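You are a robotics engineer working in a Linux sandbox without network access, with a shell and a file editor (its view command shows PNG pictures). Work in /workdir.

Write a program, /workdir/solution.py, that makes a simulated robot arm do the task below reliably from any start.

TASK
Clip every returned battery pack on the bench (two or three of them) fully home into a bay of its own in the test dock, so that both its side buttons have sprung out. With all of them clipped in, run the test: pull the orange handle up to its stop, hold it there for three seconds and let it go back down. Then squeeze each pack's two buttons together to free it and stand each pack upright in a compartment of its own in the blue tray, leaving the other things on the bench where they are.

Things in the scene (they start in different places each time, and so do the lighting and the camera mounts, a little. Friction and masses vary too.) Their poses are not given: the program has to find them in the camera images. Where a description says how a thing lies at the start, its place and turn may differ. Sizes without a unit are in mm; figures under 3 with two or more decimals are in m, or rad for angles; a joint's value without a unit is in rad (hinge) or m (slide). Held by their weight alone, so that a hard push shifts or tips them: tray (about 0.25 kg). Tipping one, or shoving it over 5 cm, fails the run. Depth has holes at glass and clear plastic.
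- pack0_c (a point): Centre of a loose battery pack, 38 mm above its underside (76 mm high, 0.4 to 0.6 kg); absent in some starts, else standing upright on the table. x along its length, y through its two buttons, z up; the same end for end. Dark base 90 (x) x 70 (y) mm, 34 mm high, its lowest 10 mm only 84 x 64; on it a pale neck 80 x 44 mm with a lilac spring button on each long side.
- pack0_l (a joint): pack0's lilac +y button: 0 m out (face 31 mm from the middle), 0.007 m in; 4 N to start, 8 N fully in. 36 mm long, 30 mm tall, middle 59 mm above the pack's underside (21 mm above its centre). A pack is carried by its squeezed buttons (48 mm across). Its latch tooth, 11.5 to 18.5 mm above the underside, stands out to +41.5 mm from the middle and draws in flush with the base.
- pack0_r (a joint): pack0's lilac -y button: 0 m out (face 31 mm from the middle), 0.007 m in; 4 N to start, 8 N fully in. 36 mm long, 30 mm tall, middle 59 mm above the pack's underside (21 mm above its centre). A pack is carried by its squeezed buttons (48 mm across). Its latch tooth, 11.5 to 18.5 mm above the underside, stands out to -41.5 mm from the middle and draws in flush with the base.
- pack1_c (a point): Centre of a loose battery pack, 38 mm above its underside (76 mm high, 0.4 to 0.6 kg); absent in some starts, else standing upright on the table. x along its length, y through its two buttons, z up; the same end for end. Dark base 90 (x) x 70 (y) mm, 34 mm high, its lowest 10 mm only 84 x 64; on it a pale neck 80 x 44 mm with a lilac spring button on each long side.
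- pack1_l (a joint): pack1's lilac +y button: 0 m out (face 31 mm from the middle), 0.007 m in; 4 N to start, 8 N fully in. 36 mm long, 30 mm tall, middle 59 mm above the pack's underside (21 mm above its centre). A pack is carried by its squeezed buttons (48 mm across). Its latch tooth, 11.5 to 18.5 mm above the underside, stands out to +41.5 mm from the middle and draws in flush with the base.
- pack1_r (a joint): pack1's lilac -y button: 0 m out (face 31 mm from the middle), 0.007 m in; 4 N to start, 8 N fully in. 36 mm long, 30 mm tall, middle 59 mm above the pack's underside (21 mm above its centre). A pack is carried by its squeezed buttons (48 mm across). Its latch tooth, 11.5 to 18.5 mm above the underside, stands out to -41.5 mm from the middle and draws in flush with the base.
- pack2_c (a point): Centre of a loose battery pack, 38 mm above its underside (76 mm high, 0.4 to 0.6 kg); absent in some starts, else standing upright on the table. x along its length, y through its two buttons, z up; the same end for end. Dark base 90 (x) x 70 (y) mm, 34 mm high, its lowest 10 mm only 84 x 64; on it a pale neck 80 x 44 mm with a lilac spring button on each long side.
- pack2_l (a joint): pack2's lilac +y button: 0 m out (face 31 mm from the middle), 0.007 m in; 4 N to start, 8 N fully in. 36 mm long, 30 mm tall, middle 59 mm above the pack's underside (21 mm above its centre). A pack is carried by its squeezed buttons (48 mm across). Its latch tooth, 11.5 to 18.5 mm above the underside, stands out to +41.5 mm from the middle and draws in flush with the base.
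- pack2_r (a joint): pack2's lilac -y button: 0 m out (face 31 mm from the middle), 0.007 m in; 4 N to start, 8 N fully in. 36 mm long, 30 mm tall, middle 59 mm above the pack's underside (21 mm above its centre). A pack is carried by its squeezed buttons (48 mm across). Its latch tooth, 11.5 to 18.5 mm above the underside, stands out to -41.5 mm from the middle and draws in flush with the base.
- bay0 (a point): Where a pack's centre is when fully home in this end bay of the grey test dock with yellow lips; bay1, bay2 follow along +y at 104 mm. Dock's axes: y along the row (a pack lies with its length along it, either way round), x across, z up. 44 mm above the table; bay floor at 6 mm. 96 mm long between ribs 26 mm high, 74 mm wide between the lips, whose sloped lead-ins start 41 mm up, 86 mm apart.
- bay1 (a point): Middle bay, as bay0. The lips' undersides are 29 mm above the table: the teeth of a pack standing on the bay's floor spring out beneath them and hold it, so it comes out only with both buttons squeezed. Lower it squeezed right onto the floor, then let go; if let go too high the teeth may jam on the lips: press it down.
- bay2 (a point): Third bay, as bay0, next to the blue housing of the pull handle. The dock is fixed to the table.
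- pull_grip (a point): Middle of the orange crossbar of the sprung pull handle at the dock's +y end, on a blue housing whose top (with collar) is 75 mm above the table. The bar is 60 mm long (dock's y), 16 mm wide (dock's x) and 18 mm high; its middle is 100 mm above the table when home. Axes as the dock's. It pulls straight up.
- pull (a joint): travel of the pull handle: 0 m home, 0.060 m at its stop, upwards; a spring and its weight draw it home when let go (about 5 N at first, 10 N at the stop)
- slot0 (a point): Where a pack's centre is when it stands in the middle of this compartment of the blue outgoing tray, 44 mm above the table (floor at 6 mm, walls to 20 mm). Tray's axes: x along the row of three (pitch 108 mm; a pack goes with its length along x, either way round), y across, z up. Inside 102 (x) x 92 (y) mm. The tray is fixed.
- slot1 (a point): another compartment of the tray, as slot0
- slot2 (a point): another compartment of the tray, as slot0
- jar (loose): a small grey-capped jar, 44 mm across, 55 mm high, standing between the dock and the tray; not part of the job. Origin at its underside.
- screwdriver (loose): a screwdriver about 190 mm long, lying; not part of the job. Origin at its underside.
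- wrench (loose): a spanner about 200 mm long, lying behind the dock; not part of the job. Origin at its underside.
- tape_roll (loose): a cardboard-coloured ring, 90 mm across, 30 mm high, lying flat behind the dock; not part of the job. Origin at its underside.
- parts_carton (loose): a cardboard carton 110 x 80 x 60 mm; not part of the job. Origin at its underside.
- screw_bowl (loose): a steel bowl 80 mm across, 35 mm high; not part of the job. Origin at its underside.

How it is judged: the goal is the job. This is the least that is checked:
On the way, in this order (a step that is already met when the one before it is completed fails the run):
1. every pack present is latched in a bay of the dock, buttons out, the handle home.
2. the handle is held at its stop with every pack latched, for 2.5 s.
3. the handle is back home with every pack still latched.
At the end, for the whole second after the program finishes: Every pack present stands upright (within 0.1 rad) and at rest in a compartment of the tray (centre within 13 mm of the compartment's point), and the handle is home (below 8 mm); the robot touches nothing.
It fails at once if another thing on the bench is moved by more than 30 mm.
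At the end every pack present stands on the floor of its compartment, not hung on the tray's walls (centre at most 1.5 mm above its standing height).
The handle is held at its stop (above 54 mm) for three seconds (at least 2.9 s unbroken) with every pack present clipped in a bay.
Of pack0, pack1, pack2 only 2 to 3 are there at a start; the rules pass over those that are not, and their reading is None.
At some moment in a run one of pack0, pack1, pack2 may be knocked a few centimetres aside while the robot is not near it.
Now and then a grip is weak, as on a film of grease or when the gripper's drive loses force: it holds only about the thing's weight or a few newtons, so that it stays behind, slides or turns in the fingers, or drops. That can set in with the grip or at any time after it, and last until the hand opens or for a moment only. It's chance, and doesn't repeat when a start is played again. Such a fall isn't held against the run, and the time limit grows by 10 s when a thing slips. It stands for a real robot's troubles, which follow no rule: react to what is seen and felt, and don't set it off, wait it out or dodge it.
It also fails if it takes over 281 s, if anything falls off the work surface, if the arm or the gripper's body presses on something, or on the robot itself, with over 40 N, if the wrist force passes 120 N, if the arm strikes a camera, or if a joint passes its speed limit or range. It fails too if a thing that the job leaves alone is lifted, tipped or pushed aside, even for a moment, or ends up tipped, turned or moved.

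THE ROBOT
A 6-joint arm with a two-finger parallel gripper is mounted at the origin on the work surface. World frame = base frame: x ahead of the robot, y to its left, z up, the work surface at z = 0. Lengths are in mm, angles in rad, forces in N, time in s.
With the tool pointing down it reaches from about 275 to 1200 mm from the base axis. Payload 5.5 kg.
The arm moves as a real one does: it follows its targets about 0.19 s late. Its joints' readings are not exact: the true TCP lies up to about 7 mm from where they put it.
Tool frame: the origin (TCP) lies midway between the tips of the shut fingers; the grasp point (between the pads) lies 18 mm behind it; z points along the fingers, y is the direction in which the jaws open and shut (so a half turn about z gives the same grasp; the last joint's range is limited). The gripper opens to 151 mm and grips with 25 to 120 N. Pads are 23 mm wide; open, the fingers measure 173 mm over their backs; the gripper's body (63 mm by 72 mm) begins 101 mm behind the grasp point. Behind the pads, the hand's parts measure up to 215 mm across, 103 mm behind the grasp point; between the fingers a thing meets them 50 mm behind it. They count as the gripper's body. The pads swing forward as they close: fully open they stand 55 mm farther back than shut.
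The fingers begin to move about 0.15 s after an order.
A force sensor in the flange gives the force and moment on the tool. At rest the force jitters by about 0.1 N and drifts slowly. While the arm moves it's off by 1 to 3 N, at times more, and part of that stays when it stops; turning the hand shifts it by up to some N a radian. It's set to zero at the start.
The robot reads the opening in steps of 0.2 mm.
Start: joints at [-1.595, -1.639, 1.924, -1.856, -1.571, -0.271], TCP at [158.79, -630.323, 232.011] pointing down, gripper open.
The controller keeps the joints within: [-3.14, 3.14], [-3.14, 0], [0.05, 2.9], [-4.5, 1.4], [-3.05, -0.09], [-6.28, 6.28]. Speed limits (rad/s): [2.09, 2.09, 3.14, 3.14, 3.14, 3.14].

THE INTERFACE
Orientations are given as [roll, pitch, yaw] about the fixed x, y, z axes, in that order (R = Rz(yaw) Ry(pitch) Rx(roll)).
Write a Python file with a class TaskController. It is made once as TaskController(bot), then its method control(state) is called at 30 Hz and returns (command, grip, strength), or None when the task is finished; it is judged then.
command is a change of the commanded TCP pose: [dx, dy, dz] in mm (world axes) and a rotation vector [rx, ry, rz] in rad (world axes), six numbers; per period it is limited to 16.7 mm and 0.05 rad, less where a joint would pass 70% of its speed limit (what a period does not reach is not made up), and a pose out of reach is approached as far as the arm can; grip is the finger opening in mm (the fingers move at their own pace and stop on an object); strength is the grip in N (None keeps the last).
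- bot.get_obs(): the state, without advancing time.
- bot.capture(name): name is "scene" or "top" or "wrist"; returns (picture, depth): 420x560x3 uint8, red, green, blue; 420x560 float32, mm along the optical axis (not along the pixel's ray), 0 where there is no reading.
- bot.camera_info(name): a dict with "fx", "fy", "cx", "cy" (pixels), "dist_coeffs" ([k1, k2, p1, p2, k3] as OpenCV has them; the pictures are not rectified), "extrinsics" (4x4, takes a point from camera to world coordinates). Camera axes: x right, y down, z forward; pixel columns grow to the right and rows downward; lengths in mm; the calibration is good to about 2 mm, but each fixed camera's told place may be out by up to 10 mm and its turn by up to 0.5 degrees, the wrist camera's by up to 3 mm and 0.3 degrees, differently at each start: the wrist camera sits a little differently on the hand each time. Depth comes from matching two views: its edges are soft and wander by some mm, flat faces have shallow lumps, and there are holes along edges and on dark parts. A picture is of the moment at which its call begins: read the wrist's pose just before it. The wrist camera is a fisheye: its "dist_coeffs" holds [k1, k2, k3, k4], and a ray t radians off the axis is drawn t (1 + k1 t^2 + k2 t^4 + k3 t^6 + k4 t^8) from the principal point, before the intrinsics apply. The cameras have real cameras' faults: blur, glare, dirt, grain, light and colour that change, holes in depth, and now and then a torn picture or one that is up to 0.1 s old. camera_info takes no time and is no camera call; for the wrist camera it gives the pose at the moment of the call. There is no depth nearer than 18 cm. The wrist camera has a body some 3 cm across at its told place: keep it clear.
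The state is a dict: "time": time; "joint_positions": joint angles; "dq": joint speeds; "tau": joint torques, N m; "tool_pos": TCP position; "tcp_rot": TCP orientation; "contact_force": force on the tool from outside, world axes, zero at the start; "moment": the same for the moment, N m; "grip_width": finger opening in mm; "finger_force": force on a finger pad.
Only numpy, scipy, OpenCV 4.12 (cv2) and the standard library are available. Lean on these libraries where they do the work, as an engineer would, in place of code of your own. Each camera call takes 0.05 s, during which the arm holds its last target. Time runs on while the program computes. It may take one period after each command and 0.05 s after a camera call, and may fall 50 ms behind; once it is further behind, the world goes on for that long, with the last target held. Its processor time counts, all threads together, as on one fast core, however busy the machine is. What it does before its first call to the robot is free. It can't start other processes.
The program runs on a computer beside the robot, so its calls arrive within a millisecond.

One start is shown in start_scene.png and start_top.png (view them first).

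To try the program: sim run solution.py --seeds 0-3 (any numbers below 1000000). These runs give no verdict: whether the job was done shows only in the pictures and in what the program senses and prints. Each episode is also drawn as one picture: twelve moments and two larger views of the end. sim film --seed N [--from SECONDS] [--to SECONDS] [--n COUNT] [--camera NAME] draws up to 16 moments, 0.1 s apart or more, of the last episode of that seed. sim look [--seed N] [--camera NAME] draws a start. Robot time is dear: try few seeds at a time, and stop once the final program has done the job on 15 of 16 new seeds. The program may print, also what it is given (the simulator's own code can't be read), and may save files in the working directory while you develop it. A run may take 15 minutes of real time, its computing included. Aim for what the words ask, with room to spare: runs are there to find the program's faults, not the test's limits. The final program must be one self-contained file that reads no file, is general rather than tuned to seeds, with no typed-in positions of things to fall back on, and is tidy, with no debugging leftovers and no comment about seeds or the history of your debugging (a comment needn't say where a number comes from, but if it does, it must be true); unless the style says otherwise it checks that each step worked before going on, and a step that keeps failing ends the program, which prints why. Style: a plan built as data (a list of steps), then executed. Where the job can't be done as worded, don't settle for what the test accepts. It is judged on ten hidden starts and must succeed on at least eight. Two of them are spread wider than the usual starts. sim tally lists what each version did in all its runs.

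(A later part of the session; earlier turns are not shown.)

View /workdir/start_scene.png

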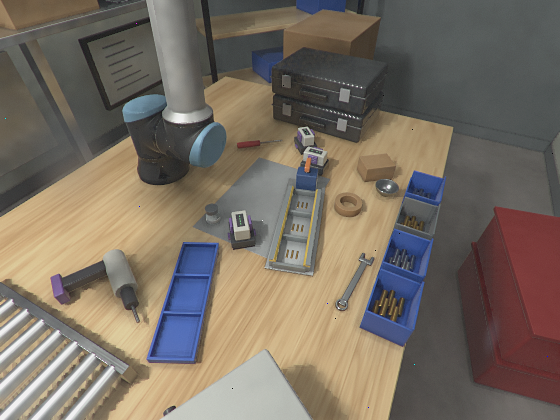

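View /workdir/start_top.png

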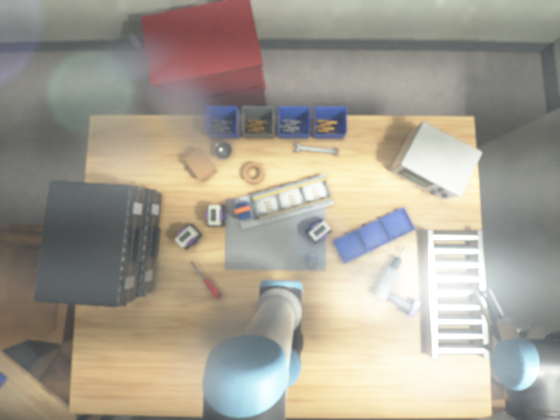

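```bash
cd /workdir; cat > solution.py <<'E'
"""Clip the battery packs into the test dock, run the test, and stand them in the tray.

Things are found by fitting box models to the wrist camera's depth. Poses are 4x4 matrices in mm
in the table frame: the robot's frame, levelled on the table top as the camera last saw it.
The job is a list of steps; each is a generator of arm commands that checks its own result.
"""
from collections import namedtuple
from itertools import product

import cv2
import numpy as np
from numpy.linalg import inv, norm
from scipy import ndimage
from scipy.optimize import linear_sum_assignment
from scipy.spatial import cKDTree
from scipy.spatial.transform import Rotation

RATE = 30
TRIES = 6


class Trouble(Exception):
    """A step did not do what it should have."""


# ---------------------------------------------------------------- poses and box models

def pose(position=(0, 0, 0), rotvec=(0, 0, 0)):
    T = np.eye(4)
    T[:3, :3] = Rotation.from_rotvec(rotvec).as_matrix()
    T[:3, 3] = position
    return T


def at(x=0, y=0, z=0, yaw=0):
    return pose((x, y, z), (0, 0, yaw))


def turned(T, rotvec):
    """T turned about its own origin by a rotation vector in world axes."""
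    return pose(T[:3, 3], rotvec) @ pose(-T[:3, 3]) @ T


def turn_between(A, B):
    return Rotation.from_matrix(B[:3, :3] @ A[:3, :3].T).as_rotvec()


def apply(T, points):
    return points @ T[:3, :3].T + T[:3, 3]


def heading(T):
    return np.arctan2(T[1, 0], T[0, 0])


def facing(T, other):
    """T or T end for end, whichever has its x axis nearer to the other's."""
    return T if T[:3, 0] @ other[:3, 0] >= 0 else T @ at(yaw=np.pi)


def apart(A, B):
    return norm(A[:2, 3] - B[:2, 3])


def box(length, width, z, x=0, y=0):
    return [[x - length / 2, y - width / 2, z[0]], [x + length / 2, y + width / 2, z[1]]]


def distance(model, points):
    """Distance from each point to the nearest box of a model, negative inside."""
    nearest = np.full(len(points), np.inf)
    for lo, hi in model:
        out = np.maximum(lo - points, points - hi)
        nearest = np.minimum(nearest, norm(np.maximum(out, 0), axis=1) + np.minimum(out.max(1), 0))
    return nearest


def surface(model, spacing):
    """Points spread over the outside of a model."""
    grids = [np.meshgrid(*(np.linspace(a, b, int(np.ceil((b - a) / spacing)) + 1) for a, b in zip(lo, hi)))
             for lo, hi in model]
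    points = np.vstack([np.stack(grid, -1).reshape(-1, 3) for grid in grids])
    return points[distance(model, points) > -0.01]


def ray_cast(model, origin, rays):
    """How far along each ray (3 x N) the model is met; inf where it is missed."""
    reciprocal = 1 / np.where(rays == 0, np.float32(1e-9), rays)
    depth = np.full(rays.shape[1], np.inf, np.float32)
    for lo, hi in (model - origin).astype(np.float32):
        a, b = lo[:, None] * reciprocal, hi[:, None] * reciprocal
        enter, leave = np.minimum(a, b).max(0), np.maximum(a, b).min(0)
        depth = np.where((enter > 0) & (enter < leave) & (enter < depth), enter, depth)
    return depth


# Each model has its origin on its underside and x along its length (the dock's: towards the handle).
FLOOR = 6
BAY_PITCH, SLOT_PITCH = 104, 108
BUTTON_Z, SQUEEZED, NECK_LENGTH = 59, 48, 80
HANDLE_X, HANDLE_Z, HANDLE_WIDTH, HANDLE_TRAVEL = 201, 100, 16, 60
PACK_BODY = np.array([box(90, 70, (0, 34)), box(80, 44, (34, 76))])
PACK = np.vstack([PACK_BODY, [box(36, 62, (44, 74)), box(22, 83, (11.5, 18.5))]])
DOCK = np.array([box(410, 136, (0, FLOOR), x=35), box(50, 72, (0, 72), x=HANDLE_X),
                 box(60, HANDLE_WIDTH, (91, 109), x=HANDLE_X)]
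                + [box(8, 90, (0, 26), x=(k - 1.5) * BAY_PITCH) for k in range(4)]
                + [box(320, 18, (0, 41), y=y) for y in (-47, 47)])
TRAY = np.array([box(330, 104, (0, FLOOR))]
                + [box(6, 104, (0, 20), x=(k - 1.5) * SLOT_PITCH) for k in range(4)]
                + [box(330, 6, (0, 20), y=y) for y in (-49, 49)])
FIXTURES = {"dock": DOCK, "tray": TRAY}
PACK_POINTS = surface(PACK, 3)
PACK_FEET = np.array([[x, y, 0] for x in (-42, 42) for y in (-32, 32)])

# Outlines for searching a height map. A pack is sought by what of it stands above NECK_LEVEL.
NECK_LEVEL = 50
NECK_OUTLINE = np.array([box(104, 84, (0, NECK_LEVEL)), box(80, 44, (0, 78)), box(36, 62, (0, 78))])
TRAY_OUTLINE = np.vstack([[box(354, 128, (-1, 0))], TRAY])

DOWN = pose(rotvec=(np.pi, 0, 0))
PAD_MIDDLE = 18
OPEN = 76
STRENGTH = 80


def swing(width):
    """How far behind the TCP the fingertips stand at this opening: they swing on 80 mm links."""
    return 80 - np.sqrt(80 ** 2 - (width / 2) ** 2)


def hand_model(width):
    """Pads, knuckles, links, body, wrist and camera, in the tool frame."""
    tip, half = -swing(width), width / 2
    fingers = [box(thick, out, (-130, tip - back), y=side * (half + out / 2))
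               for thick, out, back in ((24, 11, 0), (30, 22, 36), (42, 32, 50)) for side in (-1, 1)]
    return np.array(fingers + [box(64, 72, (-280, -119)), box(100, 100, (-400, -280)),
                               box(44, 44, (-260, -200), x=91, y=12)])


# ---------------------------------------------------------------- height maps

CELL = 4
MAP_CORNER = np.array([0, -800])
MAP_SHAPE = (260, 400)


def cells(xy):
    index = np.clip((xy - MAP_CORNER) // CELL, 0, np.array(MAP_SHAPE) - 1).astype(int)
    return index[..., 0], index[..., 1]


def height_map(points, unseen=0.0):
    heights = np.full(MAP_SHAPE, -np.inf, np.float32)
    np.maximum.at(heights, cells(points[:, :2]), points[:, 2].astype(np.float32))
    heights[np.isinf(heights)] = unseen
    return heights


def widened(heights, margin):
    size = 2 * round(margin / CELL) + 1
    return cv2.dilate(heights, cv2.getStructuringElement(cv2.MORPH_ELLIPSE, (size, size)))


def match(heights, outline, yaws, count=1):
    """The best places for an upright outline in a height map, as (pose, score of 0 to 1)."""
    left, top, width, height = cv2.boundingRect(np.isfinite(heights).astype(np.uint8))
    heights = heights[top:top + height, left:left + width]
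    reach = int(norm(abs(outline[..., :2]).max((0, 1))) / CELL) + 1
    grid = np.mgrid[-reach:reach + 1, -reach:reach + 1].transpose(1, 2, 0) * CELL
    levels = np.unique(outline[:, 1, 2])
    agreement = [np.nan_to_num(np.exp(-0.5 * ((heights - z) / (3 + 0.04 * z)) ** 2), nan=0.3).astype(np.float32)
                 for z in levels]
    best, best_yaw = np.zeros_like(heights), np.zeros_like(heights)
    for yaw in yaws:
        local = grid @ at(yaw=yaw)[:2, :2]
        tops = np.max([np.where(((local >= lo[:2]) & (local <= hi[:2])).all(-1), hi[2], -np.inf)
                       for lo, hi in outline], axis=0)
        score = np.mean([cv2.filter2D(layer, -1, np.float32(tops == z) / np.float32((tops == z).sum()),
                                      borderType=cv2.BORDER_CONSTANT)
                         for z, layer in zip(levels, agreement)], axis=0)
        best_yaw[score > best] = yaw
        best = np.maximum(best, score)
    found = []
    for _ in range(count):
        _, score, _, (j, i) = cv2.minMaxLoc(best)
        found.append((at(*(MAP_CORNER + CELL * (np.array([top + i, left + j]) + 0.5)), 0, best_yaw[i, j]), score))
        cv2.circle(best, (j, i), 55 // CELL, 0, -1)
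    return found


# ---------------------------------------------------------------- the wrist camera

Fit = namedtuple("Fit", "pose agreement coverage")
UPRIGHT, ANY_WAY = (0, 1, 2, 5), range(6)


def pixel_rays(info):
    K = np.array([[info["fx"], 0, info["cx"]], [0, info["fy"], info["cy"]], [0, 0, 1]])
    pixels = np.mgrid[:420, :560][::-1].transpose(1, 2, 0).reshape(-1, 1, 2).astype(float)
    flat = cv2.fisheye.undistortPoints(pixels, K, np.asarray(info["dist_coeffs"], float))
    return np.dstack([flat.reshape(420, 560, 2), np.ones((420, 560))]).astype(np.float32)


def table_plane(points):
    """(dz/dx, dz/dy, z) of the table about the origin of the points, or None if it is not in sight."""
    points = points[(abs(points[:, 2]) < 20) & (norm(points[:, :2], axis=1) < 380)]
    if len(points) < 400:
        return None
    design = np.c_[points[:, :2], np.ones(len(points))]
    plane = np.array([0, 0, np.percentile(points[:, 2], 35)])
    for tolerance in (5, 3, 2, 2, 2):
        close = abs(points[:, 2] - design @ plane) < tolerance
        plane = np.linalg.lstsq(design[close], points[close, 2], rcond=None)[0]
    return plane if norm(plane[:2]) < 0.03 else None


class View:
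    """One depth picture, with the poses of the tool and the camera that it was taken at."""

    def __init__(self, rays, depth, tool, mount, width):
        self.rays, self.depth, self.tool, self.mount, self.width = rays, depth, tool, mount, width

    @property
    def camera(self):
        return self.tool @ self.mount

    def points(self):
        """What is seen, less the hand and the false points that are smeared across edges."""
        local = apply(self.mount, self.rays * self.depth[..., None])
        seen = self.depth > 0
        hand = seen & (abs(local[..., :2]) < (30, self.width / 2 + 40)).all(-1) & (local[..., 2] < 8)
        near_hand = cv2.dilate(hand.astype(np.uint8), np.ones((11, 11))) > 0
        kernel = np.ones((3, 3))
        spread = cv2.dilate(self.depth, kernel) - cv2.erode(np.where(seen, self.depth, np.inf), kernel)
        return apply(self.tool, local[seen & ~near_hand & (spread < 0.035 * self.depth)])

    def fit(self, model, guess, freedoms, packs_in_front=()):
        """Refine a model's pose until its rendered depth matches the picture."""
        lo, hi = model[:, 0].min(0), model[:, 1].max(0)
        stride = 1 if (hi - lo).max() < 150 else 2
        eye = inv(guess) @ self.camera
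        around = ray_cast(np.array([[lo - 14, hi + 14]]), eye[:3, 3], eye[:3, :3] @ self.rays[::4, ::4].reshape(-1, 3).T)
        around = np.isfinite(around).reshape(105, 140).astype(np.uint8)
        if around.sum() < 40:
            return Fit(guess, 0, 0)
        left, top, width, height = 4 * np.array(cv2.boundingRect(around))
        window = np.s_[top:top + height:stride, left:left + width:stride]
        depth = self.depth[window]
        rays = np.ascontiguousarray(self.rays[window].reshape(-1, 3).T)
        usable = (depth > 0) & (around.repeat(4, 0).repeat(4, 1)[window] > 0)
        for pack in packs_in_front:
            gap = distance(PACK, apply(inv(pack) @ self.camera, (rays * depth.ravel()).T))
            usable &= cv2.dilate(np.uint8(gap < 3).reshape(depth.shape), np.ones((5, 5))) == 0
        climb = self.camera[2, :3] @ rays
        table = (-self.camera[2, 3] / np.minimum(climb, -0.05)).astype(np.float32)

        def render(T):
            eye = (inv(T) @ self.camera).astype(np.float32)
            sharp = np.minimum(ray_cast(model, eye[:3, 3], eye[:3, :3] @ rays), table)
            return cv2.GaussianBlur(sharp.reshape(depth.shape), (0, 0), 1.5 / stride)

        def moved(T, step):
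            return T @ pose(step[:3], step[3:])

        axes = np.eye(6)[list(freedoms)] * ([1] * 3 + [2 / (hi - lo).max()] * 3)
        T = guess
        for scale in (3, 3, 2, 2, 1, 1, 1):
            expected = render(T)
            sigma = np.hypot(1, np.hypot(*np.gradient(expected)) * scale / stride)
            error = (depth - expected) / sigma
            slopes = np.array([((render(moved(T, axis * scale)) - render(moved(T, -axis * scale))) / sigma)[usable]
                               for axis in axes]) / (2 * scale)
            weighted = slopes / (1 + (error[usable] / (1.2 * scale ** 2)) ** 2)
            T = moved(T, np.linalg.solve(weighted @ slopes.T + 2 * np.eye(len(axes)), weighted @ error[usable]) @ axes)
        raised = self.camera[2, 3] + climb.reshape(depth.shape) * expected > 13
        judged = raised & usable
        if judged.sum() < 100:
            return Fit(guess, 0, 0)
        return Fit(T, np.mean(abs(error[judged]) < 2.5), judged.sum() / raised.sum())

    def shows(self, points):
        """Whether the points all lie inside the picture."""
        local = apply(inv(self.camera), points)
        flat = local[:, :2] / local[:, 2:]
        return bool(((flat > (self.rays[210, 0, 0], self.rays[0, 280, 1]))
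                     & (flat < (self.rays[210, -1, 0], self.rays[-1, 280, 1]))).all())


def upright_packs(views):
    """Poses of the packs that stand more or less upright in these views."""
    heights = height_map(np.vstack([view.points() for view in views]), np.nan)
    packs = []
    for guess, score in match(np.maximum(heights, NECK_LEVEL), NECK_OUTLINE, np.radians(range(0, 180, 6)), 7):
        if score < 0.65:
            break
        fits = [view.fit(PACK, guess @ at(z=FLOOR / 2), ANY_WAY) for view in views
                if view.shows(apply(guess, PACK_FEET * 0.5 + (0, 0, 76)))]
        fits = [fit for fit in fits if fit.agreement > 0.85 and fit.coverage > 0.45]
        if fits:
            packs.append(max(fits, key=lambda fit: fit.agreement * fit.coverage).pose)
    return packs


def fallen_pack(view, points):
    """The pose of a pack lying any way up, from points that are mostly its own; None if none fits."""
    points = points[::max(1, len(points) // 250)]
    tree = cKDTree(PACK_POINTS)
    tries = []
    for (roll, pitch), yaw in product(((0, 0), (35, 0), (0, 35), (90, 0), (0, 90), (180, 0)), range(0, 360, 30)):
        T = pose(points.mean(0) - (0, 0, 20), Rotation.from_euler("xyz", (roll, pitch, yaw), True).as_rotvec())
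        T = T @ at(z=-34)
        for _ in range(25):
            gaps, nearest = tree.query(apply(inv(T), points))
            own = gaps <= np.percentile(gaps, 90)
            seen, ideal = points[own], PACK_POINTS[nearest[own]]
            turn = Rotation.align_vectors(seen - seen.mean(0), ideal - ideal.mean(0))[0]
            T = pose(seen.mean(0) - turn.apply(ideal.mean(0)), turn.as_rotvec())
        tries.append((gaps[own].mean(), T))
    fits = [view.fit(PACK, T, ANY_WAY) for _, T in sorted(tries, key=lambda item: item[0])[:8]]
    fit = view.fit(PACK, max(fits, key=lambda fit: fit.agreement).pose, ANY_WAY)
    return fit.pose if fit.agreement > 0.8 and fit.coverage > 0.3 else None


def button_faces(view, pack):
    """How far each of a pack's buttons stands from its middle."""
    points = apply(inv(pack) @ view.camera, (view.rays * view.depth[..., None])[view.depth > 0])
    across = points[(abs(points - (0, 0, 72)) < (14, 36, 9)).all(1), 1]
    return np.percentile(across, (0.5, 99.5)) * (-1, 1) if len(across) > 100 else np.zeros(2)


# ---------------------------------------------------------------- the arm

class Arm:
    """Motions and senses. Each motion is a generator of commands, one per control period."""

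    def __init__(self, bot):
        self.bot = bot
        self.state = bot.get_obs()
        self.rays = pixel_rays(bot.camera_info("wrist"))
        self.mount = inv(self._reading()) @ np.asarray(bot.camera_info("wrist")["extrinsics"])
        self.command = self._reading()
        self.grip = OPEN
        self.plane = np.zeros(3)
        self.steady_force = self.force

    def sense(self, state):
        self.state = state
        self.steady_force = self.steady_force + 0.08 * (self.force - self.steady_force)

    def _reading(self):
        return pose(self.state["tool_pos"], Rotation.from_euler("xyz", self.state["tcp_rot"]).as_rotvec())

    def _levelled(self, T, sign=1):
        """From the robot's frame to the table frame, or back with sign -1."""
        slope_x, slope_y, z = sign * self.plane
        return at(z=-z) @ turned(T, (-slope_y, slope_x, 0))

    @property
    def tool(self):
        return self._levelled(self._reading())

    @property
    def target(self):
        return self._levelled(self.command)

    @property
    def force(self):
        return np.array(self.state["contact_force"], float)

    @property
    def width(self):
        return self.state["grip_width"]

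    def bumped(self):
        return norm(self.force - self.steady_force) > 12

    def depth(self):
        return self.bot.capture("wrist")[1]

    def view(self):
        """Take a picture, and level the table frame on it."""
        for _ in range(3):
            self.state = self.bot.get_obs()
            depth, tool = self.depth(), self._reading()
            coarse = (self.rays * depth[..., None])[::4, ::4][depth[::4, ::4] > 0]
            plane = table_plane(apply(at(*-tool[:2, 3]) @ tool @ self.mount, coarse))
            if plane is not None:
                self.plane = plane
                break
        return View(self.rays, depth, self.tool, self.mount, self.width)

    def _step(self, target):
        command = self._levelled(target, -1)
        change = np.r_[command[:3, 3] - self.command[:3, 3], turn_between(self.command, command)]
        self.command = command
        return change

    def wait(self, seconds):
        for _ in range(round(seconds * RATE)):
            yield np.zeros(6)

    def settle(self):
        yield from self.wait(0.2)
        for _ in range(RATE):
            before = self.tool
            yield np.zeros(6)
            if norm(self.tool[:3, 3] - before[:3, 3]) < 0.1 and norm(turn_between(before, self.tool)) < 4e-4:
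                return

    def turn_to(self, goal):
        """The rotation vector to the goal, the long way round if the last joint would wind up."""
        turn = turn_between(self.target, goal)
        joints = self.state["joint_positions"]
        if abs(joints[0] - joints[5] + turn[2]) > 4.5 and abs(turn[2]) > 0.5:
            turn *= 1 - 2 * np.pi / norm(turn)
        return turn

    def move(self, goal, speed=320, turn_speed=1.3, ramp=0.45, stop=None, turn=None):
        """Go straight to a pose. Returns False, having stopped, as soon as stop() is true."""
        start = self.target
        shift = goal[:3, 3] - start[:3, 3]
        turn = self.turn_to(goal) if turn is None else turn
        periods = int(RATE * max(norm(shift) / speed, norm(turn) / turn_speed)) + 1
        progress = np.cumsum(np.convolve(np.ones(periods), np.hanning(round(ramp * RATE) + 3)[1:-1]))
        for share in progress / progress[-1]:
            if stop and stop():
                return False
            yield self._step(pose(shift * share) @ turned(start, turn * share))
        return True

    def shift(self, dz, speed, **options):
        return (yield from self.move(at(z=dz) @ self.target, speed, **options))

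    def relax(self):
        """Draw the target back to where the tool is, so that the arm stops pushing."""
        yield from self.move(self.tool, 300, ramp=0)

    def go(self, goal, speed=320, **options):
        """A move that should meet nothing."""
        if not (yield from self.move(goal, speed, stop=self.bumped, **options)):
            yield from self.relax()
            raise Trouble("the hand met something on its way")

    def jaws(self, width, seconds, press=0.0):
        """Change the opening while the fingertips keep their place, or advance by `press`."""
        start, opening = self.target, self.width
        for share in np.linspace(0, 1, round(seconds * RATE) + 1)[1:]:
            self.grip = opening + share * (width - opening)
            yield self._step(start @ at(z=swing(self.grip) - swing(opening) + share * press))


# ---------------------------------------------------------------- grasps and routes

Grasp = namedtuple("Grasp", "tips opening span square")
Seat = namedtuple("Seat", "fixture offset play")
BAYS = [Seat("dock", at(k * BAY_PITCH, 0, FLOOR), (4.5, 3.5)) for k in (-1, 0, 1)]
SLOTS = [Seat("tray", at(k * SLOT_PITCH, 0, FLOOR), (7, 10)) for k in (-1, 0, 1)]


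def choose_grasp(pack, obstacles, preferred):
    """The plainest grasp that clears the obstacles, its x axis towards that of `preferred` if it can be.

    A pack is taken by its buttons, or by the ends of its neck if it lies on its side. A grasp is
    square if the pack can go from it straight into a bay.
    """
    obstacles = obstacles[norm(obstacles[:, :2] - pack[:2, 3], axis=1) < 280]
    obstacles = obstacles[np.unique((obstacles // 3) @ (1, 1e3, 1e6), return_index=True)[1]]
    by_buttons = abs(pack[2, 1]) < 0.7
    quarters, openings, span = ((0, 2), (OPEN, 70), SQUEEZED) if by_buttons else ((1, 3), (104, 96), NECK_LENGTH)
    options = []
    for quarter, pitch, up, along, opening in product(quarters, (0, -0.4, 0.4, -0.8, 0.8), (2, 8, 13), (0, -7, 7),
                                                      openings):
        tips = (pack @ at(yaw=quarter * np.pi / 2) @ pose((along, 0, BUTTON_Z + up), (0, pitch, 0))
                @ DOWN @ at(z=PAD_MIDDLE))
        lean = np.arccos(np.clip(-tips[2, 2], -1, 1))
        cost = (3 * abs(pitch) + 6 * max(lean - 0.45, 0) + 0.08 * up + 0.12 * abs(along) + 0.08 * (openings[0] - opening)
                + 0.4 * (tips[:3, 0] @ preferred[:3, 0] < 0))
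        if lean < 1.0:
            options.append((cost, Grasp(tips, opening, span, by_buttons and pitch == 0)))
    best, least = None, np.inf
    for cost, grasp in sorted(options, key=lambda option: option[0]):
        if cost >= least:
            break
        tool = grasp.tips @ at(z=swing(grasp.opening))
        hand = hand_model(grasp.opening)
        gaps = np.r_[distance(hand, apply(inv(tool), obstacles)), [99] * 3]
        clearance = min(np.partition(gaps, 2)[2], apply(tool, surface(hand, 500))[:, 2].min())
        camera_clearance = distance(hand[-1:], apply(inv(tool), obstacles)).min(initial=99)
        cost += 0.6 * max(7 - clearance, 0) + 0.1 * max(25 - camera_clearance, 0)
        if clearance > 1 and cost < least:
            best, least = grasp, cost
    if best is None:
        raise Trouble("there is no way to grasp the pack as it lies")
    return best


def plan_route(start, goal, turn, body, heights, hazard=None):
    """A level route with one corner at most, as (height of the TCP, corner's xy, share of the turn made by then).

    `body` holds points of the hand and its load in the tool frame. With a load, the route is kept
    low and away from the `hazard` map, so that a pack that drops does no harm.
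    """
    ends = np.array([start[:2, 3], goal[:2, 3]])
    options = [(ends.mean(0), 0.5)]
    lo, hi = ends.min(0) - 150, ends.max(0) + 150
    spacing = 35 if hazard is not None else 150
    corners = [np.array(xy) for xy in product(*map(np.arange, lo, hi, [spacing] * 2)) if 320 < norm(xy) < 900]
    options += [(corner, share) for corner in corners for share in (0, 1)]
    shares = np.linspace(0, 1, 41)
    shapes = np.array([apply(pose(rotvec=turn * share), body @ start[:3, :3].T) for share in shares], np.float32)
    nearest_base = min(300, norm(ends, axis=1).min()) - 1
    base_height = max(start[2, 3], goal[2, 3])

    def length(option):
        corner, share = option
        return np.maximum(norm(ends - corner, axis=1), 120 * norm(turn) * np.array([share, 1 - share]))

    best, least = None, np.inf
    for corner, share in sorted(options, key=lambda option: length(option).sum()):
        legs = length((corner, share)) + 1e-3
        total = legs.sum()
        if total >= least:
            break
        knots, along = (0, legs[0], total), np.linspace(0, total, int(total / 12) + 2)
        xy = np.column_stack([np.interp(along, knots, (ends[0, k], corner[k], ends[1, k])) for k in (0, 1)])
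        if norm(xy, axis=1).min() < nearest_base:
            continue
        shape = shapes[np.rint(np.interp(along, knots, (0, share, 1)) * 40).astype(int)]
        under = cells(xy[:, None] + shape[..., :2])
        z = max((heights[under] - shape[..., 2]).max(), base_height)
        cost = total + 2 * (z - base_height)
        if hazard is not None:
            drop = z + shape[..., 2].min()
            cost += total * ((drop / 60) ** 2 + hazard[under].max(1).mean())
        if cost < least:
            best, least = (z, corner, share), cost
    if best is None:
        raise Trouble("there is no route to the goal")
    return best


# ---------------------------------------------------------------- the job

Step = namedtuple("Step", "name action arguments")
SURVEY_POSES = [at(x, y, 430) @ DOWN for x, y in ((370, -280), (600, -200), (600, 200), (370, 260))]
LOOK_HEIGHT, LOOK_BACK = 145, 60
HEADROOM = 12
HOLD_SECONDS = 3.3


class TaskController:
    def __init__(self, bot):
        self.arm = Arm(bot)
        self.fixtures = {}
        self.packs = []
        self.clutter = np.empty((0, 3))
        self.views = []
        self.load = None
        self.program = self.run()

    def control(self, state):
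        self.arm.sense(state)
        command = next(self.program, None)
        return None if command is None else (command, self.arm.grip, STRENGTH)

    # ---- the plan and its execution

    def run(self):
        preparation = [Step("survey the bench", self.survey, ()),
                       Step("calibrate the wrist camera", self.calibrate, ())]
        if (yield from self.execute(preparation)) and (yield from self.execute(self.plan())):
            print("The job is done.")

    def plan(self):
        packs = range(len(self.packs))
        return ([Step(f"clip pack {i} into its bay", self.transfer, (i, BAYS[i])) for i in packs]
                + [Step("check the dock", self.check_all, (BAYS,)),
                   Step("run the test", self.run_test, ()),
                   Step("check that the handle is home", self.check_handle, ())]
                + [Step(f"stand pack {i} in the tray", self.transfer, (i, SLOTS[i])) for i in packs]
                + [Step("check the tray", self.check_all, (SLOTS,))])

    def execute(self, steps):
        for step in steps:
            for attempt in range(TRIES):
                try:
                    if attempt:
                        yield from self.recover()
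                    yield from step.action(*step.arguments)
                    break
                except Trouble as trouble:
                    print(f"{self.arm.state['time']:.1f} s, {step.name}: {trouble}")
            else:
                print(f"Stopping: could not {step.name} in {TRIES} tries.")
                return False
        return True

    def recover(self):
        """Put down whatever is held, let go and draw the hand back."""
        if self.load:
            yield from self.put_down()
        elif self.arm.tool[2, 3] < 200:
            self.arm.grip = max(self.arm.grip, 70 if self.arm.width > 30 else 44)
            yield from self.arm.wait(0.5)
        yield from self.withdraw()

    # ---- what is known of the bench

    def seat_pose(self, seat):
        return self.fixtures[seat.fixture] @ seat.offset

    def fixture_points(self):
        return np.vstack([apply(T, surface(FIXTURES[name], CELL - 1)) for name, T in self.fixtures.items()])

    def pack_points(self, but=None):
        return np.vstack([apply(T, PACK_POINTS) for i, T in enumerate(self.packs) if i != but] + [np.empty((0, 3))])

    def obstacles(self, but=None):
        return np.vstack([self.clutter, self.fixture_points(), self.pack_points(but)])

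    def unexplained(self, points, packs):
        """The points above the table that belong neither to a fixture nor to one of these packs."""
        points = points[points[:, 2] > 4.5]
        for model, T in [(FIXTURES[name], T) for name, T in self.fixtures.items()] + [(PACK, T) for T in packs]:
            points = points[distance(model, apply(inv(T), points)) > 7]
        solid = ndimage.binary_opening(height_map(points) > 0, np.ones((2, 2)))
        return points[solid[cells(points[:, :2])]]

    def update_fixture(self, name, view):
        fit = view.fit(FIXTURES[name], self.fixtures[name], UPRIGHT, self.packs)
        good = fit.agreement > 0.8 and apart(fit.pose, self.fixtures[name]) < 12
        if good:
            self.fixtures[name] = fit.pose
        return good

    def update_packs(self, view):
        """Match the packs in a view with the known ones. Returns the numbers of those seen."""
        found = upright_packs([view])
        gaps = np.array([[apart(old, new) for new in found] for old in self.packs])
        seen = set()
        for i, j in zip(*linear_sum_assignment(np.sqrt(gaps))):
            if gaps[i, j] < 150:
                self.packs[i] = found[j]
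                seen.add(i)
        return seen

    def is_seated(self, i, seat, view):
        local = inv(self.seat_pose(seat)) @ self.packs[i]
        return bool((abs(local[:2, 3]) < seat.play).all() and abs(local[0, 0]) > 0.9
                    and abs(apply(local, PACK_FEET)[:, 2]).max() < 2.5
                    and (seat.fixture != "dock" or button_faces(view, self.packs[i]).min() > 28))

    # ---- looking

    def travel(self, goal):
        """Take the empty hand to a pose by a level route above everything."""
        arm = self.arm
        heights = widened(height_map(self.obstacles()), 24) + 20
        turn = arm.turn_to(goal)
        z, corner, share = plan_route(arm.target, goal, turn, surface(hand_model(arm.grip), 45), heights)
        for waypoint, part in self.waypoints(goal, turn, z, corner, share):
            yield from arm.go(waypoint, turn=part)
        if z > goal[2, 3] + 1:
            yield from arm.go(goal)
        yield from arm.settle()
        if norm(arm.tool[:3, 3] - goal[:3, 3]) > 4 or norm(turn_between(arm.tool, goal)) > 0.02:
            arm.command = arm._reading()
            raise Trouble("the arm did not get to where it was sent")

    def waypoints(self, goal, turn, z, corner, share):
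        """The poses along a route, each with the turn made on the way to it."""
        start = self.arm.target
        raised = at(z=z - start[2, 3]) @ start
        if z > start[2, 3] + 1:
            yield raised, np.zeros(3)
        made = 0 if share == 0.5 else share
        if share != 0.5:
            yield at(*(corner - start[:2, 3])) @ turned(raised, turn * made), turn * made
        yield at(z=z - goal[2, 3]) @ goal, turn * (1 - made)

    def look(self, spot, height=LOOK_HEIGHT, back=LOOK_BACK):
        """A view of a place, with the tool upright and headed along the place's x axis."""
        self.arm.grip = OPEN
        goal = at(*spot[:2, 3], height, heading(spot)) @ at(-back) @ DOWN
        body = apply(goal, surface(hand_model(OPEN), 30))
        lift = (widened(height_map(self.obstacles()), 24)[cells(body[:, :2])] + 20 - body[:, 2]).max()
        yield from self.travel(at(z=max(lift, 0)) @ goal)
        return self.arm.view()

    def survey(self):
        self.views = []
        for goal in SURVEY_POSES:
            yield from self.arm.go(goal)
            yield from self.arm.settle()
            self.views.append(self.arm.view())
        heights = height_map(np.vstack([view.points() for view in self.views]), np.nan)
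        for name, outline, turn in (("dock", DOCK, 360), ("tray", TRAY_OUTLINE, 180)):
            (guess, score), = match(heights, outline, np.radians(range(0, turn, 3)))
            fit = max((view.fit(FIXTURES[name], guess, UPRIGHT) for view in self.views
                       if view.shows(guess[None, :3, 3])),
                      key=lambda fit: fit.agreement * fit.coverage, default=Fit(guess, 0, 0))
            if score < 0.45 or fit.agreement < 0.7:
                raise Trouble(f"the {name} was not found")
            self.fixtures[name] = fit.pose
        self.fixtures["tray"] = facing(self.fixtures["tray"], self.fixtures["dock"])
        self.map_bench()

    def map_bench(self):
        """Find the packs in the survey's views; all else that stands there is clutter."""
        first_bay = self.seat_pose(BAYS[0])
        self.packs = sorted(upright_packs(self.views), key=lambda T: apart(T, first_bay))
        if not 2 <= len(self.packs) <= 3:
            raise Trouble(f"{len(self.packs)} packs were found, not two or three")
        self.clutter = self.unexplained(np.vstack([view.points() for view in self.views]), self.packs)

    def calibrate(self):
        """Half the dock's seeming shift, when the tool makes a half turn, is the camera mount's error."""
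        dock, seen = self.fixtures["dock"], []
        for yaw in (np.pi, 0):
            view = yield from self.look(dock @ at(yaw=yaw), back=20)
            fit = view.fit(DOCK, dock, UPRIGHT)
            fit = view.fit(DOCK, fit.pose, UPRIGHT)
            if fit.agreement < 0.8:
                raise Trouble("the dock is not seen clearly")
            seen.append(fit.pose)
        error = np.r_[(seen[1] - seen[0])[:2, 3] / 2, 0]
        if norm(error) > 9:
            raise Trouble("the two views of the dock disagree")
        self.fixtures["dock"] = pose(-error) @ seen[1]
        self.arm.mount = pose(-error @ view.tool[:3, :3]) @ self.arm.mount
        survey_shift = self.views[0].tool[:3, :3] @ (self.arm.mount - self.views[0].mount)[:3, 3]
        self.fixtures["tray"] = pose(survey_shift) @ self.fixtures["tray"]
        for view in self.views:
            view.mount = self.arm.mount
        self.map_bench()

    def locate(self, i, toward):
        """Find pack i at or near where it was last known to be. Returns the view that shows it."""
        for height, back in ((LOOK_HEIGHT, LOOK_BACK), (300, 30), (430, 0)):
            spot = facing(self.packs[i], toward)
            view = yield from self.look(spot, height, back)
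            if i in self.update_packs(view) or i in self.update_packs(view := self.arm.view()):
                break
            if height > LOOK_HEIGHT and self.find_fallen(i, view):
                break
        else:
            raise Trouble("the pack is nowhere to be seen")
        if height > LOOK_HEIGHT:
            centre = apply(self.packs[i], np.array([0, 0, 38]))
            view = yield from self.look(at(*centre, heading(spot)), LOOK_HEIGHT + 20)
            fit = view.fit(PACK, self.packs[i], ANY_WAY)
            if fit.agreement < 0.8:
                raise Trouble("the pack is not seen clearly")
            self.packs[i] = fit.pose
        return view

    def find_fallen(self, i, view):
        """Look for pack i among the points that were not there at the survey."""
        points = self.unexplained(view.points(), [T for j, T in enumerate(self.packs) if j != i])
        before = widened(height_map(self.clutter), 8)[cells(points[:, :2])]
        points = points[(points[:, 2] > before + 10) & (points[:, 2] < 170)]
        blobs, count = ndimage.label(widened(height_map(points), 4) > 0)
        areas = np.bincount(blobs.ravel())[1:] * CELL ** 2
        for blob in np.argsort(-areas)[:2]:
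            if areas[blob] > 2000:
                found = fallen_pack(view, points[blobs[cells(points[:, :2])] == blob + 1])
                if found is not None:
                    self.packs[i] = found
                    return True
        return False

    # ---- moving packs

    def transfer(self, i, seat):
        """Bring pack i from wherever it is into a seat."""
        for moves_left in (2, 1, 0):
            view = yield from self.locate(i, self.seat_pose(seat) if seat in BAYS else self.arm.target)
            if apart(self.packs[i], self.seat_pose(seat)) < 30:
                self.update_fixture(seat.fixture, view)
                if self.is_seated(i, seat, view):
                    return
            if not moves_left:
                raise Trouble("the pack is not properly in its place")
            others = self.unexplained(view.points(), self.packs)
            grasp = choose_grasp(self.packs[i], np.vstack([self.obstacles(but=i), others]), self.seat_pose(seat))
            yield from self.pick(i, grasp)
            if grasp.square:
                yield from self.place(seat)
            else:
                yield from self.put_down()
            yield from self.withdraw()

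    def check_all(self, seats):
        """Look at all the packs together, and put right any that is not in its seat."""
        fixture = seats[0].fixture
        middle = np.mean([self.seat_pose(seat) for seat in seats[:len(self.packs)]], axis=0)
        view = yield from self.look(facing(middle, self.arm.target), 260, 30)
        seen = self.update_packs(view)
        self.update_fixture(fixture, view)
        for i in [i for i in range(len(self.packs)) if i not in seen or not self.is_seated(i, seats[i], view)]:
            yield from self.transfer(i, seats[i])

    def pick(self, i, grasp):
        arm = self.arm
        arm.grip = grasp.opening
        tool = grasp.tips @ at(z=swing(grasp.opening))
        above = tool @ at(z=-55)
        if norm(turn_between(arm.target, tool)) > 0.25 or apart(arm.target, above) > 1.6 * LOOK_BACK:
            yield from self.travel(at(z=max(LOOK_HEIGHT - above[2, 3], 0)) @ above)
        else:
            yield from arm.go(at(z=max(arm.target[2, 3] - 25 - above[2, 3], 0)) @ above, 200)
        if arm.target[2, 3] > above[2, 3] + 1 and tool[2, 2] > -0.99:
            yield from arm.go(above, 100)
        yield from arm.go(tool, 70)
        yield from arm.settle()
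        empty = arm.force[2]
        yield from arm.jaws(grasp.span - 4, 0.5)
        arm.grip = grasp.span - 28
        yield from arm.wait(0.4)
        if not -10 < arm.width - grasp.span < 2 or arm.state["finger_force"] < STRENGTH / 2:
            yield from arm.jaws(grasp.opening, 0.4)
            raise Trouble("the fingers did not get a firm hold")
        self.load = Load(i, grasp, self.packs[i], inv(arm.tool) @ pose(arm.tool[:3, 3] - arm.target[:3, 3]) @ self.packs[i],
                         arm.width, empty)
        self.see_load()

    def see_load(self):
        """Measure how the pack sits in the fingers. Returns the view, or None if the pack is not seen there."""
        load, view = self.load, self.arm.view()
        freedoms = (0, 1, 2, 4 if load.grasp.span == SQUEEZED else 3)
        for slide, twist in ((0, 0), (10, 0), (22, 0), (6, 0.25), (6, -0.25)):
            guess = view.tool @ pose((0, 0, slide - PAD_MIDDLE), (0, twist, 0)) @ at(z=PAD_MIDDLE) @ load.hold
            fit = view.fit(PACK_BODY, guess, freedoms)
            if fit.agreement > 0.78 and fit.coverage > 0.2:
                load.hold = inv(view.tool) @ fit.pose
                load.remember(view, fit.pose)
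                self.packs[load.pack] = fit.pose
                return view
        self.packs[load.pack] = view.tool @ load.hold
        return None

    def slipping(self):
        """Whether the grip has slackened or, by an occasional picture, the pack has moved in the fingers."""
        arm, load = self.arm, self.load
        if arm.state["finger_force"] < STRENGTH / 2 or abs(arm.width - load.width) > 2.5:
            return True
        if load.face is not None and arm.state["time"] > load.next_look:
            load.next_look = arm.state["time"] + 0.3
            return load.has_moved(arm.depth()) and load.has_moved(arm.depth())
        return False

    def carry(self, place, careful=True):
        """Lift the held pack and bring it to just above a place."""
        arm, load = self.arm, self.load
        goal = place @ inv(load.hold)
        heights = widened(height_map(self.obstacles(but=load.pack)), 8) + HEADROOM
        loose = [apply(T, PACK_POINTS) for i, T in enumerate(self.packs) if i != load.pack and T[2, 3] < FLOOR / 2]
        hazard = np.maximum.reduce([2 * (height_map(self.fixture_points()) > 10),
                                    8 * (widened(height_map(self.clutter), 24) > 0)]
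                                   + [8 * (widened(height_map(points), 50) > 0) for points in loose])
        body = np.vstack([apply(load.hold, surface(PACK_BODY[:1], 18)), apply(load.hold, PACK_FEET * 0.7 + (0, 0, 76)),
                          surface(hand_model(arm.width)[4:], 70)])
        turn = arm.turn_to(goal)
        route = plan_route(arm.target, goal, turn, body, heights, hazard)
        for waypoint, part in self.waypoints(goal, turn, *route):
            lifting = apart(waypoint, arm.target) < 1
            arrived = yield from arm.move(waypoint, 50 if lifting else 170, 1.0, turn=part,
                                          stop=lambda: arm.bumped() or (careful and self.slipping()))
            if not arrived:
                bumped = arm.bumped()
                if bumped:
                    yield from arm.relax()
                raise Trouble("the pack caught on something" if bumped else "the pack slipped")
        yield from arm.settle()

    def lower(self, floor):
        """Lower the held pack until it is felt to stand. Returns its height above the floor."""
        arm = self.arm
        hanging = arm.force[2]

        def height():
            return apply(arm.tool @ self.load.hold, PACK_FEET)[:, 2].min() - floor

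        def landed():
            return arm.force[2] - hanging > 8

        gap = height()
        if gap < 5 or (yield from arm.shift(4 - gap, 35, ramp=0.3, stop=landed)):
            yield from arm.shift(-max(min(gap, 4), 0) - 3, 8, ramp=0, stop=landed)
        else:
            yield from arm.relax()
        yield from arm.settle()
        self.see_load()
        return height()

    def release(self):
        """Open the fingers, keeping the pack pressed down while its buttons spring out."""
        opening = self.load.grasp.opening
        self.load = None
        if self.arm.width > 30:
            yield from self.arm.jaws(opening, 0.8, press=0.5)
        self.arm.grip = opening
        yield from self.arm.wait(0.3)

    def withdraw(self):
        arm = self.arm
        if arm.target[2, 3] < LOOK_HEIGHT - 20:
            if arm.target[2, 2] > -0.99:
                yield from arm.go(arm.target @ at(z=-55), 100)
            yield from arm.go(at(z=max(LOOK_HEIGHT - arm.target[2, 3], 0)) @ arm.target, 200)

    def place(self, seat):
        arm, load = self.arm, self.load

        def place():
            spot = self.seat_pose(seat)
            return spot if (spot @ inv(load.hold))[:3, 0] @ spot[:3, 0] > 0 else spot @ at(yaw=np.pi)

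        yield from self.carry(place())
        for _ in range(3):
            view = self.see_load()
            if view is None or arm.width < load.grasp.span - 15:
                raise Trouble("the pack is not seen in the fingers")
            self.update_fixture(seat.fixture, view)
            pack = self.packs[load.pack]
            spot = place()
            yield from arm.go(at(z=pack[2, 3] - spot[2, 3]) @ spot @ inv(pack) @ arm.target, 40, ramp=0.2)
            gap = yield from self.lower(spot[2, 3])
            if gap < 2.5:
                yield from self.release()
                return
            yield from arm.go(at(z=max(pack[2, 3] - spot[2, 3] - gap, 0)) @ arm.target, 50)
            yield from arm.settle()
        raise Trouble("the pack does not go down into its place")

    def put_down(self):
        """Stand the held pack where it came from if it is still over it, else on the nearest clear table."""
        arm, load = self.arm, self.load
        yield from arm.settle()
        self.see_load()
        pack = self.packs[load.pack]
        if arm.width > load.grasp.span - 15:
            if load.grasp.square and apart(pack, load.origin) < 6:
                floor = apply(load.origin, PACK_FEET)[:, 2].min()
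            else:
                floor = 0
                yield from self.carry(self.clear_spot(load.pack), careful=False)
            yield from self.lower(floor)
        yield from self.release()

    def clear_spot(self, i):
        """An upright pose for pack i on the nearest free piece of table."""
        pack = self.packs[i]
        axis = np.cross(pack[:3, 2], (0, 0, 1))
        upright = turned(pack, axis / (norm(axis) + 1e-9) * np.arccos(np.clip(pack[2, 2], -1, 1)))
        room = ndimage.distance_transform_edt(height_map(self.obstacles(but=i)) == 0) * CELL
        xy = MAP_CORNER + CELL * (np.argwhere((room > 72) & self.surveyed()) + 0.5)
        xy = xy[norm(xy, axis=1) > 340]
        if not len(xy):
            raise Trouble("there is no free place on the table")
        return at(*xy[norm(xy - pack[:2, 3], axis=1).argmin()], 0, heading(upright))

    def surveyed(self):
        """The cells that lie well inside what the survey saw of the table."""
        points = np.vstack([view.points() for view in self.views])
        seen = ndimage.binary_closing(np.isfinite(height_map(points[points[:, 2] > -10], np.nan)), iterations=4)
        return ndimage.distance_transform_edt(seen) * CELL > 60

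    # ---- the test

    def run_test(self):
        arm = self.arm
        view = yield from self.look(self.fixtures["dock"] @ at(HANDLE_X), LOOK_HEIGHT + 20)
        if not self.update_fixture("dock", view):
            raise Trouble("the handle is not seen clearly")
        tips = self.fixtures["dock"] @ at(HANDLE_X, 0, HANDLE_Z - PAD_MIDDLE + 1) @ DOWN
        arm.grip = 44
        yield from arm.go(at(z=55) @ tips, 200)
        yield from arm.go(tips, 70)
        yield from arm.settle()
        empty = arm.force[2]
        yield from arm.jaws(HANDLE_WIDTH - 2, 0.4)
        arm.grip = 0
        yield from arm.wait(0.4)
        home, width = arm.tool[2, 3], arm.width

        def pull():
            return empty - arm.force[2]

        def slack():
            return arm.state["finger_force"] < STRENGTH / 2 or abs(arm.width - width) > 2.5

        if abs(width - HANDLE_WIDTH) > 8 or slack():
            raise Trouble("the fingers did not get a firm hold")
        if not (yield from arm.shift(HANDLE_TRAVEL - 6, 45, stop=lambda: slack() or pull() > 30)):
            yield from arm.relax()
            raise Trouble("the handle slipped or stuck on its way up")
        yield from arm.settle()
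        spring = pull()
        if spring > 4:
            yield from arm.shift(24, 8, ramp=0, stop=lambda: slack() or pull() > spring + 7)
        if slack() or pull() < spring + 6 or arm.tool[2, 3] - home < HANDLE_TRAVEL - 4:
            raise Trouble("the handle did not reach its stop")
        since = arm.state["time"]
        while arm.state["time"] - since < HOLD_SECONDS:
            if slack() or pull() < spring + 3:
                raise Trouble("the handle slipped from its stop")
            yield np.zeros(6)
        yield from arm.move(at(z=2 - HANDLE_TRAVEL) @ arm.tool, 45, stop=lambda: slack() or pull() < -6)
        yield from arm.settle()
        arm.grip = 44
        yield from arm.wait(0.5)
        yield from self.withdraw()

    def check_handle(self):
        handle = self.fixtures["dock"] @ at(HANDLE_X)
        view = yield from self.look(handle, LOOK_HEIGHT + 20)
        points = apply(inv(handle), view.points())
        top = points[(abs(points[:, :2]) < (25, 5)).all(1), 2]
        if len(top) < 20 or abs(np.median(top) - HANDLE_Z - 9) > 4:
            raise Trouble("the handle is not seen at home")


class Load:
    """A pack in the fingers: `hold` is its pose in the tool frame, `origin` the pose it was taken from."""

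    def __init__(self, pack, grasp, origin, hold, width, empty):
        self.pack, self.grasp, self.origin, self.hold, self.width = pack, grasp, origin, hold, width
        self.face = None
        self.next_look = 0

    def remember(self, view, pack):
        """Note which pixels show the pack's top, and their depth."""
        local = apply(inv(pack) @ view.camera, view.rays * view.depth[..., None])
        pixels = (abs(local - (0, 0, 76)) < (35, 16, 3)).all(-1)
        self.face = (pixels, view.depth[pixels]) if pixels.sum() > 300 else None

    def has_moved(self, depth):
        pixels, before = self.face
        seen = depth[pixels] > 0
        return seen.mean() < 0.1 or np.percentile(abs(depth[pixels] - before)[seen], 70) > 3
E
cat > dev.py <<'E'
import sys;sys.path.insert(0,'/workdir')
import numpy as np,pickle,time,os,cv2
import solution as S
np.set_printoptions(suppress=True,precision=2,linewidth=170)
def desc(T): return f"{T[:3,3]} rpy{np.degrees(S.Rotation.from_matrix(T[:3,:3]).as_euler('xyz'))}"
V=int(open('/workdir/verbose').read())
class Base(S.TaskController):
    def __init__(s,bot):
        super().__init__(bot);s.log=[];s.tag='';s.id='%06d'%(time.time()*1000%1e6);print('id',s.id);s.nv=0;s.saved=[]
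        ov=s.arm.view
        def view():
            v=ov();s.last=v;s.saved.append((s.t(),s.tag,v.depth,v.tool,v.mount,v.width));return v
        s.arm.view=view
        for n in 'survey calibrate locate pick carry lower release withdraw put_down run_test check_handle check_all recover'.split(): s.wrap(n)
    def t(s): return round(s.arm.state['time'],1)
    def wrap(s,n):
        f=getattr(s,n)
        def g(*a,**k):
            s.tag=n;t0=s.t();k0=len(s.log)
            r=yield from f(*a,**k)
            F=np.array([l[2] for l in s.log[k0:]] or [[0,0,0]]);dF=F-F[0]
            x=''
            if n in('calibrate','survey'): x=f"{[desc(T) for T in list(s.fixtures.values())+s.packs]} mount {s.arm.mount[:3,3]}"
            if n=='locate': x=desc(s.packs[a[0]])
            if n=='pick': x=f"open {a[1].opening} sq {a[1].square} hold {desc(s.load.hold)} w {s.arm.width:.1f}"
            if n=='carry': x=f"hold {desc(s.load.hold)} z {(s.arm.tool@s.load.hold)[2,3]:.0f}"
            if n=='lower': x=f"gap {r:.2f}"
            if V>1 or V and n in('calibrate','pick','lower','run_test','put_down'): print(f"  {t0}-{s.t()} {n} dF {dF.min(0).round(0)} {dF.max(0).round(0)} {x}")
            return r
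        setattr(s,n,g)
    def update_fixture(s,n,v):
        o=s.fixtures[n];r=super().update_fixture(n,v)
        if V>1 or not r: print('     fix',n,r,desc(np.linalg.inv(o)@s.fixtures[n]))
        return r
    def is_seated(s,i,seat,v):
        r=super().is_seated(i,seat,v)
        if V or not r: print('    ',s.t(),'seated',i,seat.fixture,r,desc(np.linalg.inv(s.seat_pose(seat))@s.packs[i]),S.button_faces(v,s.packs[i]))
        return r
    def control(s,st):
        s.log.append((st['time'],s.tag,st['contact_force'],st['tool_pos'],st['grip_width'],st['finger_force'],s.arm.grip))
        r=None
        try: r=super().control(st)
        finally:
            if r is None:
                pickle.dump(s.log,open(f'/workdir/d/{s.id}_log.pk','wb'))
                pickle.dump([(a,b,(c*32).clip(0,65535).astype(np.uint16),*e) for a,b,c,*e in s.saved[-120:]],open(f'/workdir/d/{s.id}_views.pk','wb'))
        return r
TaskController=Base
E
echo 2 > verbose; mkdir d2; mv d/* d2; sim run dev.py --seeds 3
```

```text
seed 3: stopped at 40.70 s: the program stopped with an error, or used up its computing time (40.7 s, 7.05 s of it while the program computed)
  peaks (forces smoothed over 0.04 s; joint_speed as a share of its limit): {'wrist_N': 26.73, 'joint_speed': 0.45}
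  printed:
    Traceback (most recent call last):
      File "/workdir/dev.py", line 42, in control
        try: r=super().control(st)
               ~~~~~~~~~~~~~~~^^^^
      File "/workdir/solution.py", line 563, in control
        command = next(self.program, None)
      File "/workdir/solution.py", line 571, in run
        if (yield from self.execute(preparation)) and (yield from self.execute(self.plan())):
                                                       ^^^^^^^^^^^^^^^^^^^^^^^^^^^^^^^^^^^^
      File "/workdir/solution.py", line 589, in execute
        yield from step.action(*step.arguments)
      File "/workdir/solution.py", line 777, in transfer
        view = yield from self.locate(i, self.seat_pose(seat) if seat in BAYS else self.arm.target)
                                                                 ^^^^^^^^^^^^
    ValueError: The truth value of an array with more than one element is ambiguous. Use a.any() or a.all()
    id 346183
      0.0-7.8 survey dF [-5. -3. -2.] [0. 3. 2.] ['[649.9  -22.63  -0.31] rpy[  0.     0.   115.41]', '[ 451.7  -308.77   -1.11] rpy[  0.     0.   121.59]', '[ 537.94 -129.65   -1.09] rpy[-2.66  1.27 30.63]', '[508.46 251.11  -0.68] rpy[ 0.27  0.02 13.38]', '[415.64 363.58   0.03] rpy[1.08 0.02 6.86]'] mount [  90.8    11.92 -223.33]
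      7.8-19.9 calibrate dF [-2. -4. -2.] [3. 1. 2.] ['[651.8  -25.42  -0.36] rpy[  0.     0.   115.24]', '[ 451.88 -310.64   -1.12] rpy[  0.     0.   121.59]', '[ 538.13 -131.44   -1.11] rpy[-2.54  1.22 30.65]', '[508.7  249.26  -0.69] rpy[ 0.27 -0.03 13.28]', '[415.85 361.7    0.03] rpy[1.07 0.02 6.88]'] mount [  90.99   13.8  -223.32]
      19.9-25.6 locate dF [-1. -1. -1.] [4. 5. 1.] [ 541.51 -131.52   -0.26] rpy[-0.04  0.03 31.68]
      25.6-29.7 pick dF [-10.  -1.  -1.] [ 3.  6. 36.] open 76 sq True hold [-0.46 -0.04 40.63] rpy[-179.89   -0.51   -0.  ] w 42.0
      29.7-34.5 carry dF [ -5.  -2. -14.] [0. 1. 0.] hold [-0.46 -0.04 40.63] rpy[-179.89   -0.51   -0.  ] z 53
         fix dock True [-0.47 -0.18 -0.03] rpy[ 0.    0.   -0.02]
      34.9-37.4 lower dF [-3. -1. -0.] [ 0.  3. 19.] gap 0.17
      37.4-38.5 release dF [ -1.  -4. -16.] [4. 0. 3.] 
      38.5-39.5 withdraw dF [-1. -1. -2.] [1. 1. 1.] 
      39.5-40.6 locate dF [-1. -2. -1.] [0. 1. 0.] [ 697.41 -119.67    5.97] rpy[ -0.91   0.18 115.64]
         fix dock True [1.35 0.57 0.04] rpy[0.   0.   0.44]
         40.6 seated 0 dock True [-1.59 -0.7   0.31] rpy[-0.91  0.18 -0.01] [30.93 29.91]
seed 3 drawn, picture: /workdir/pics/film_12_3.png
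1 run
```

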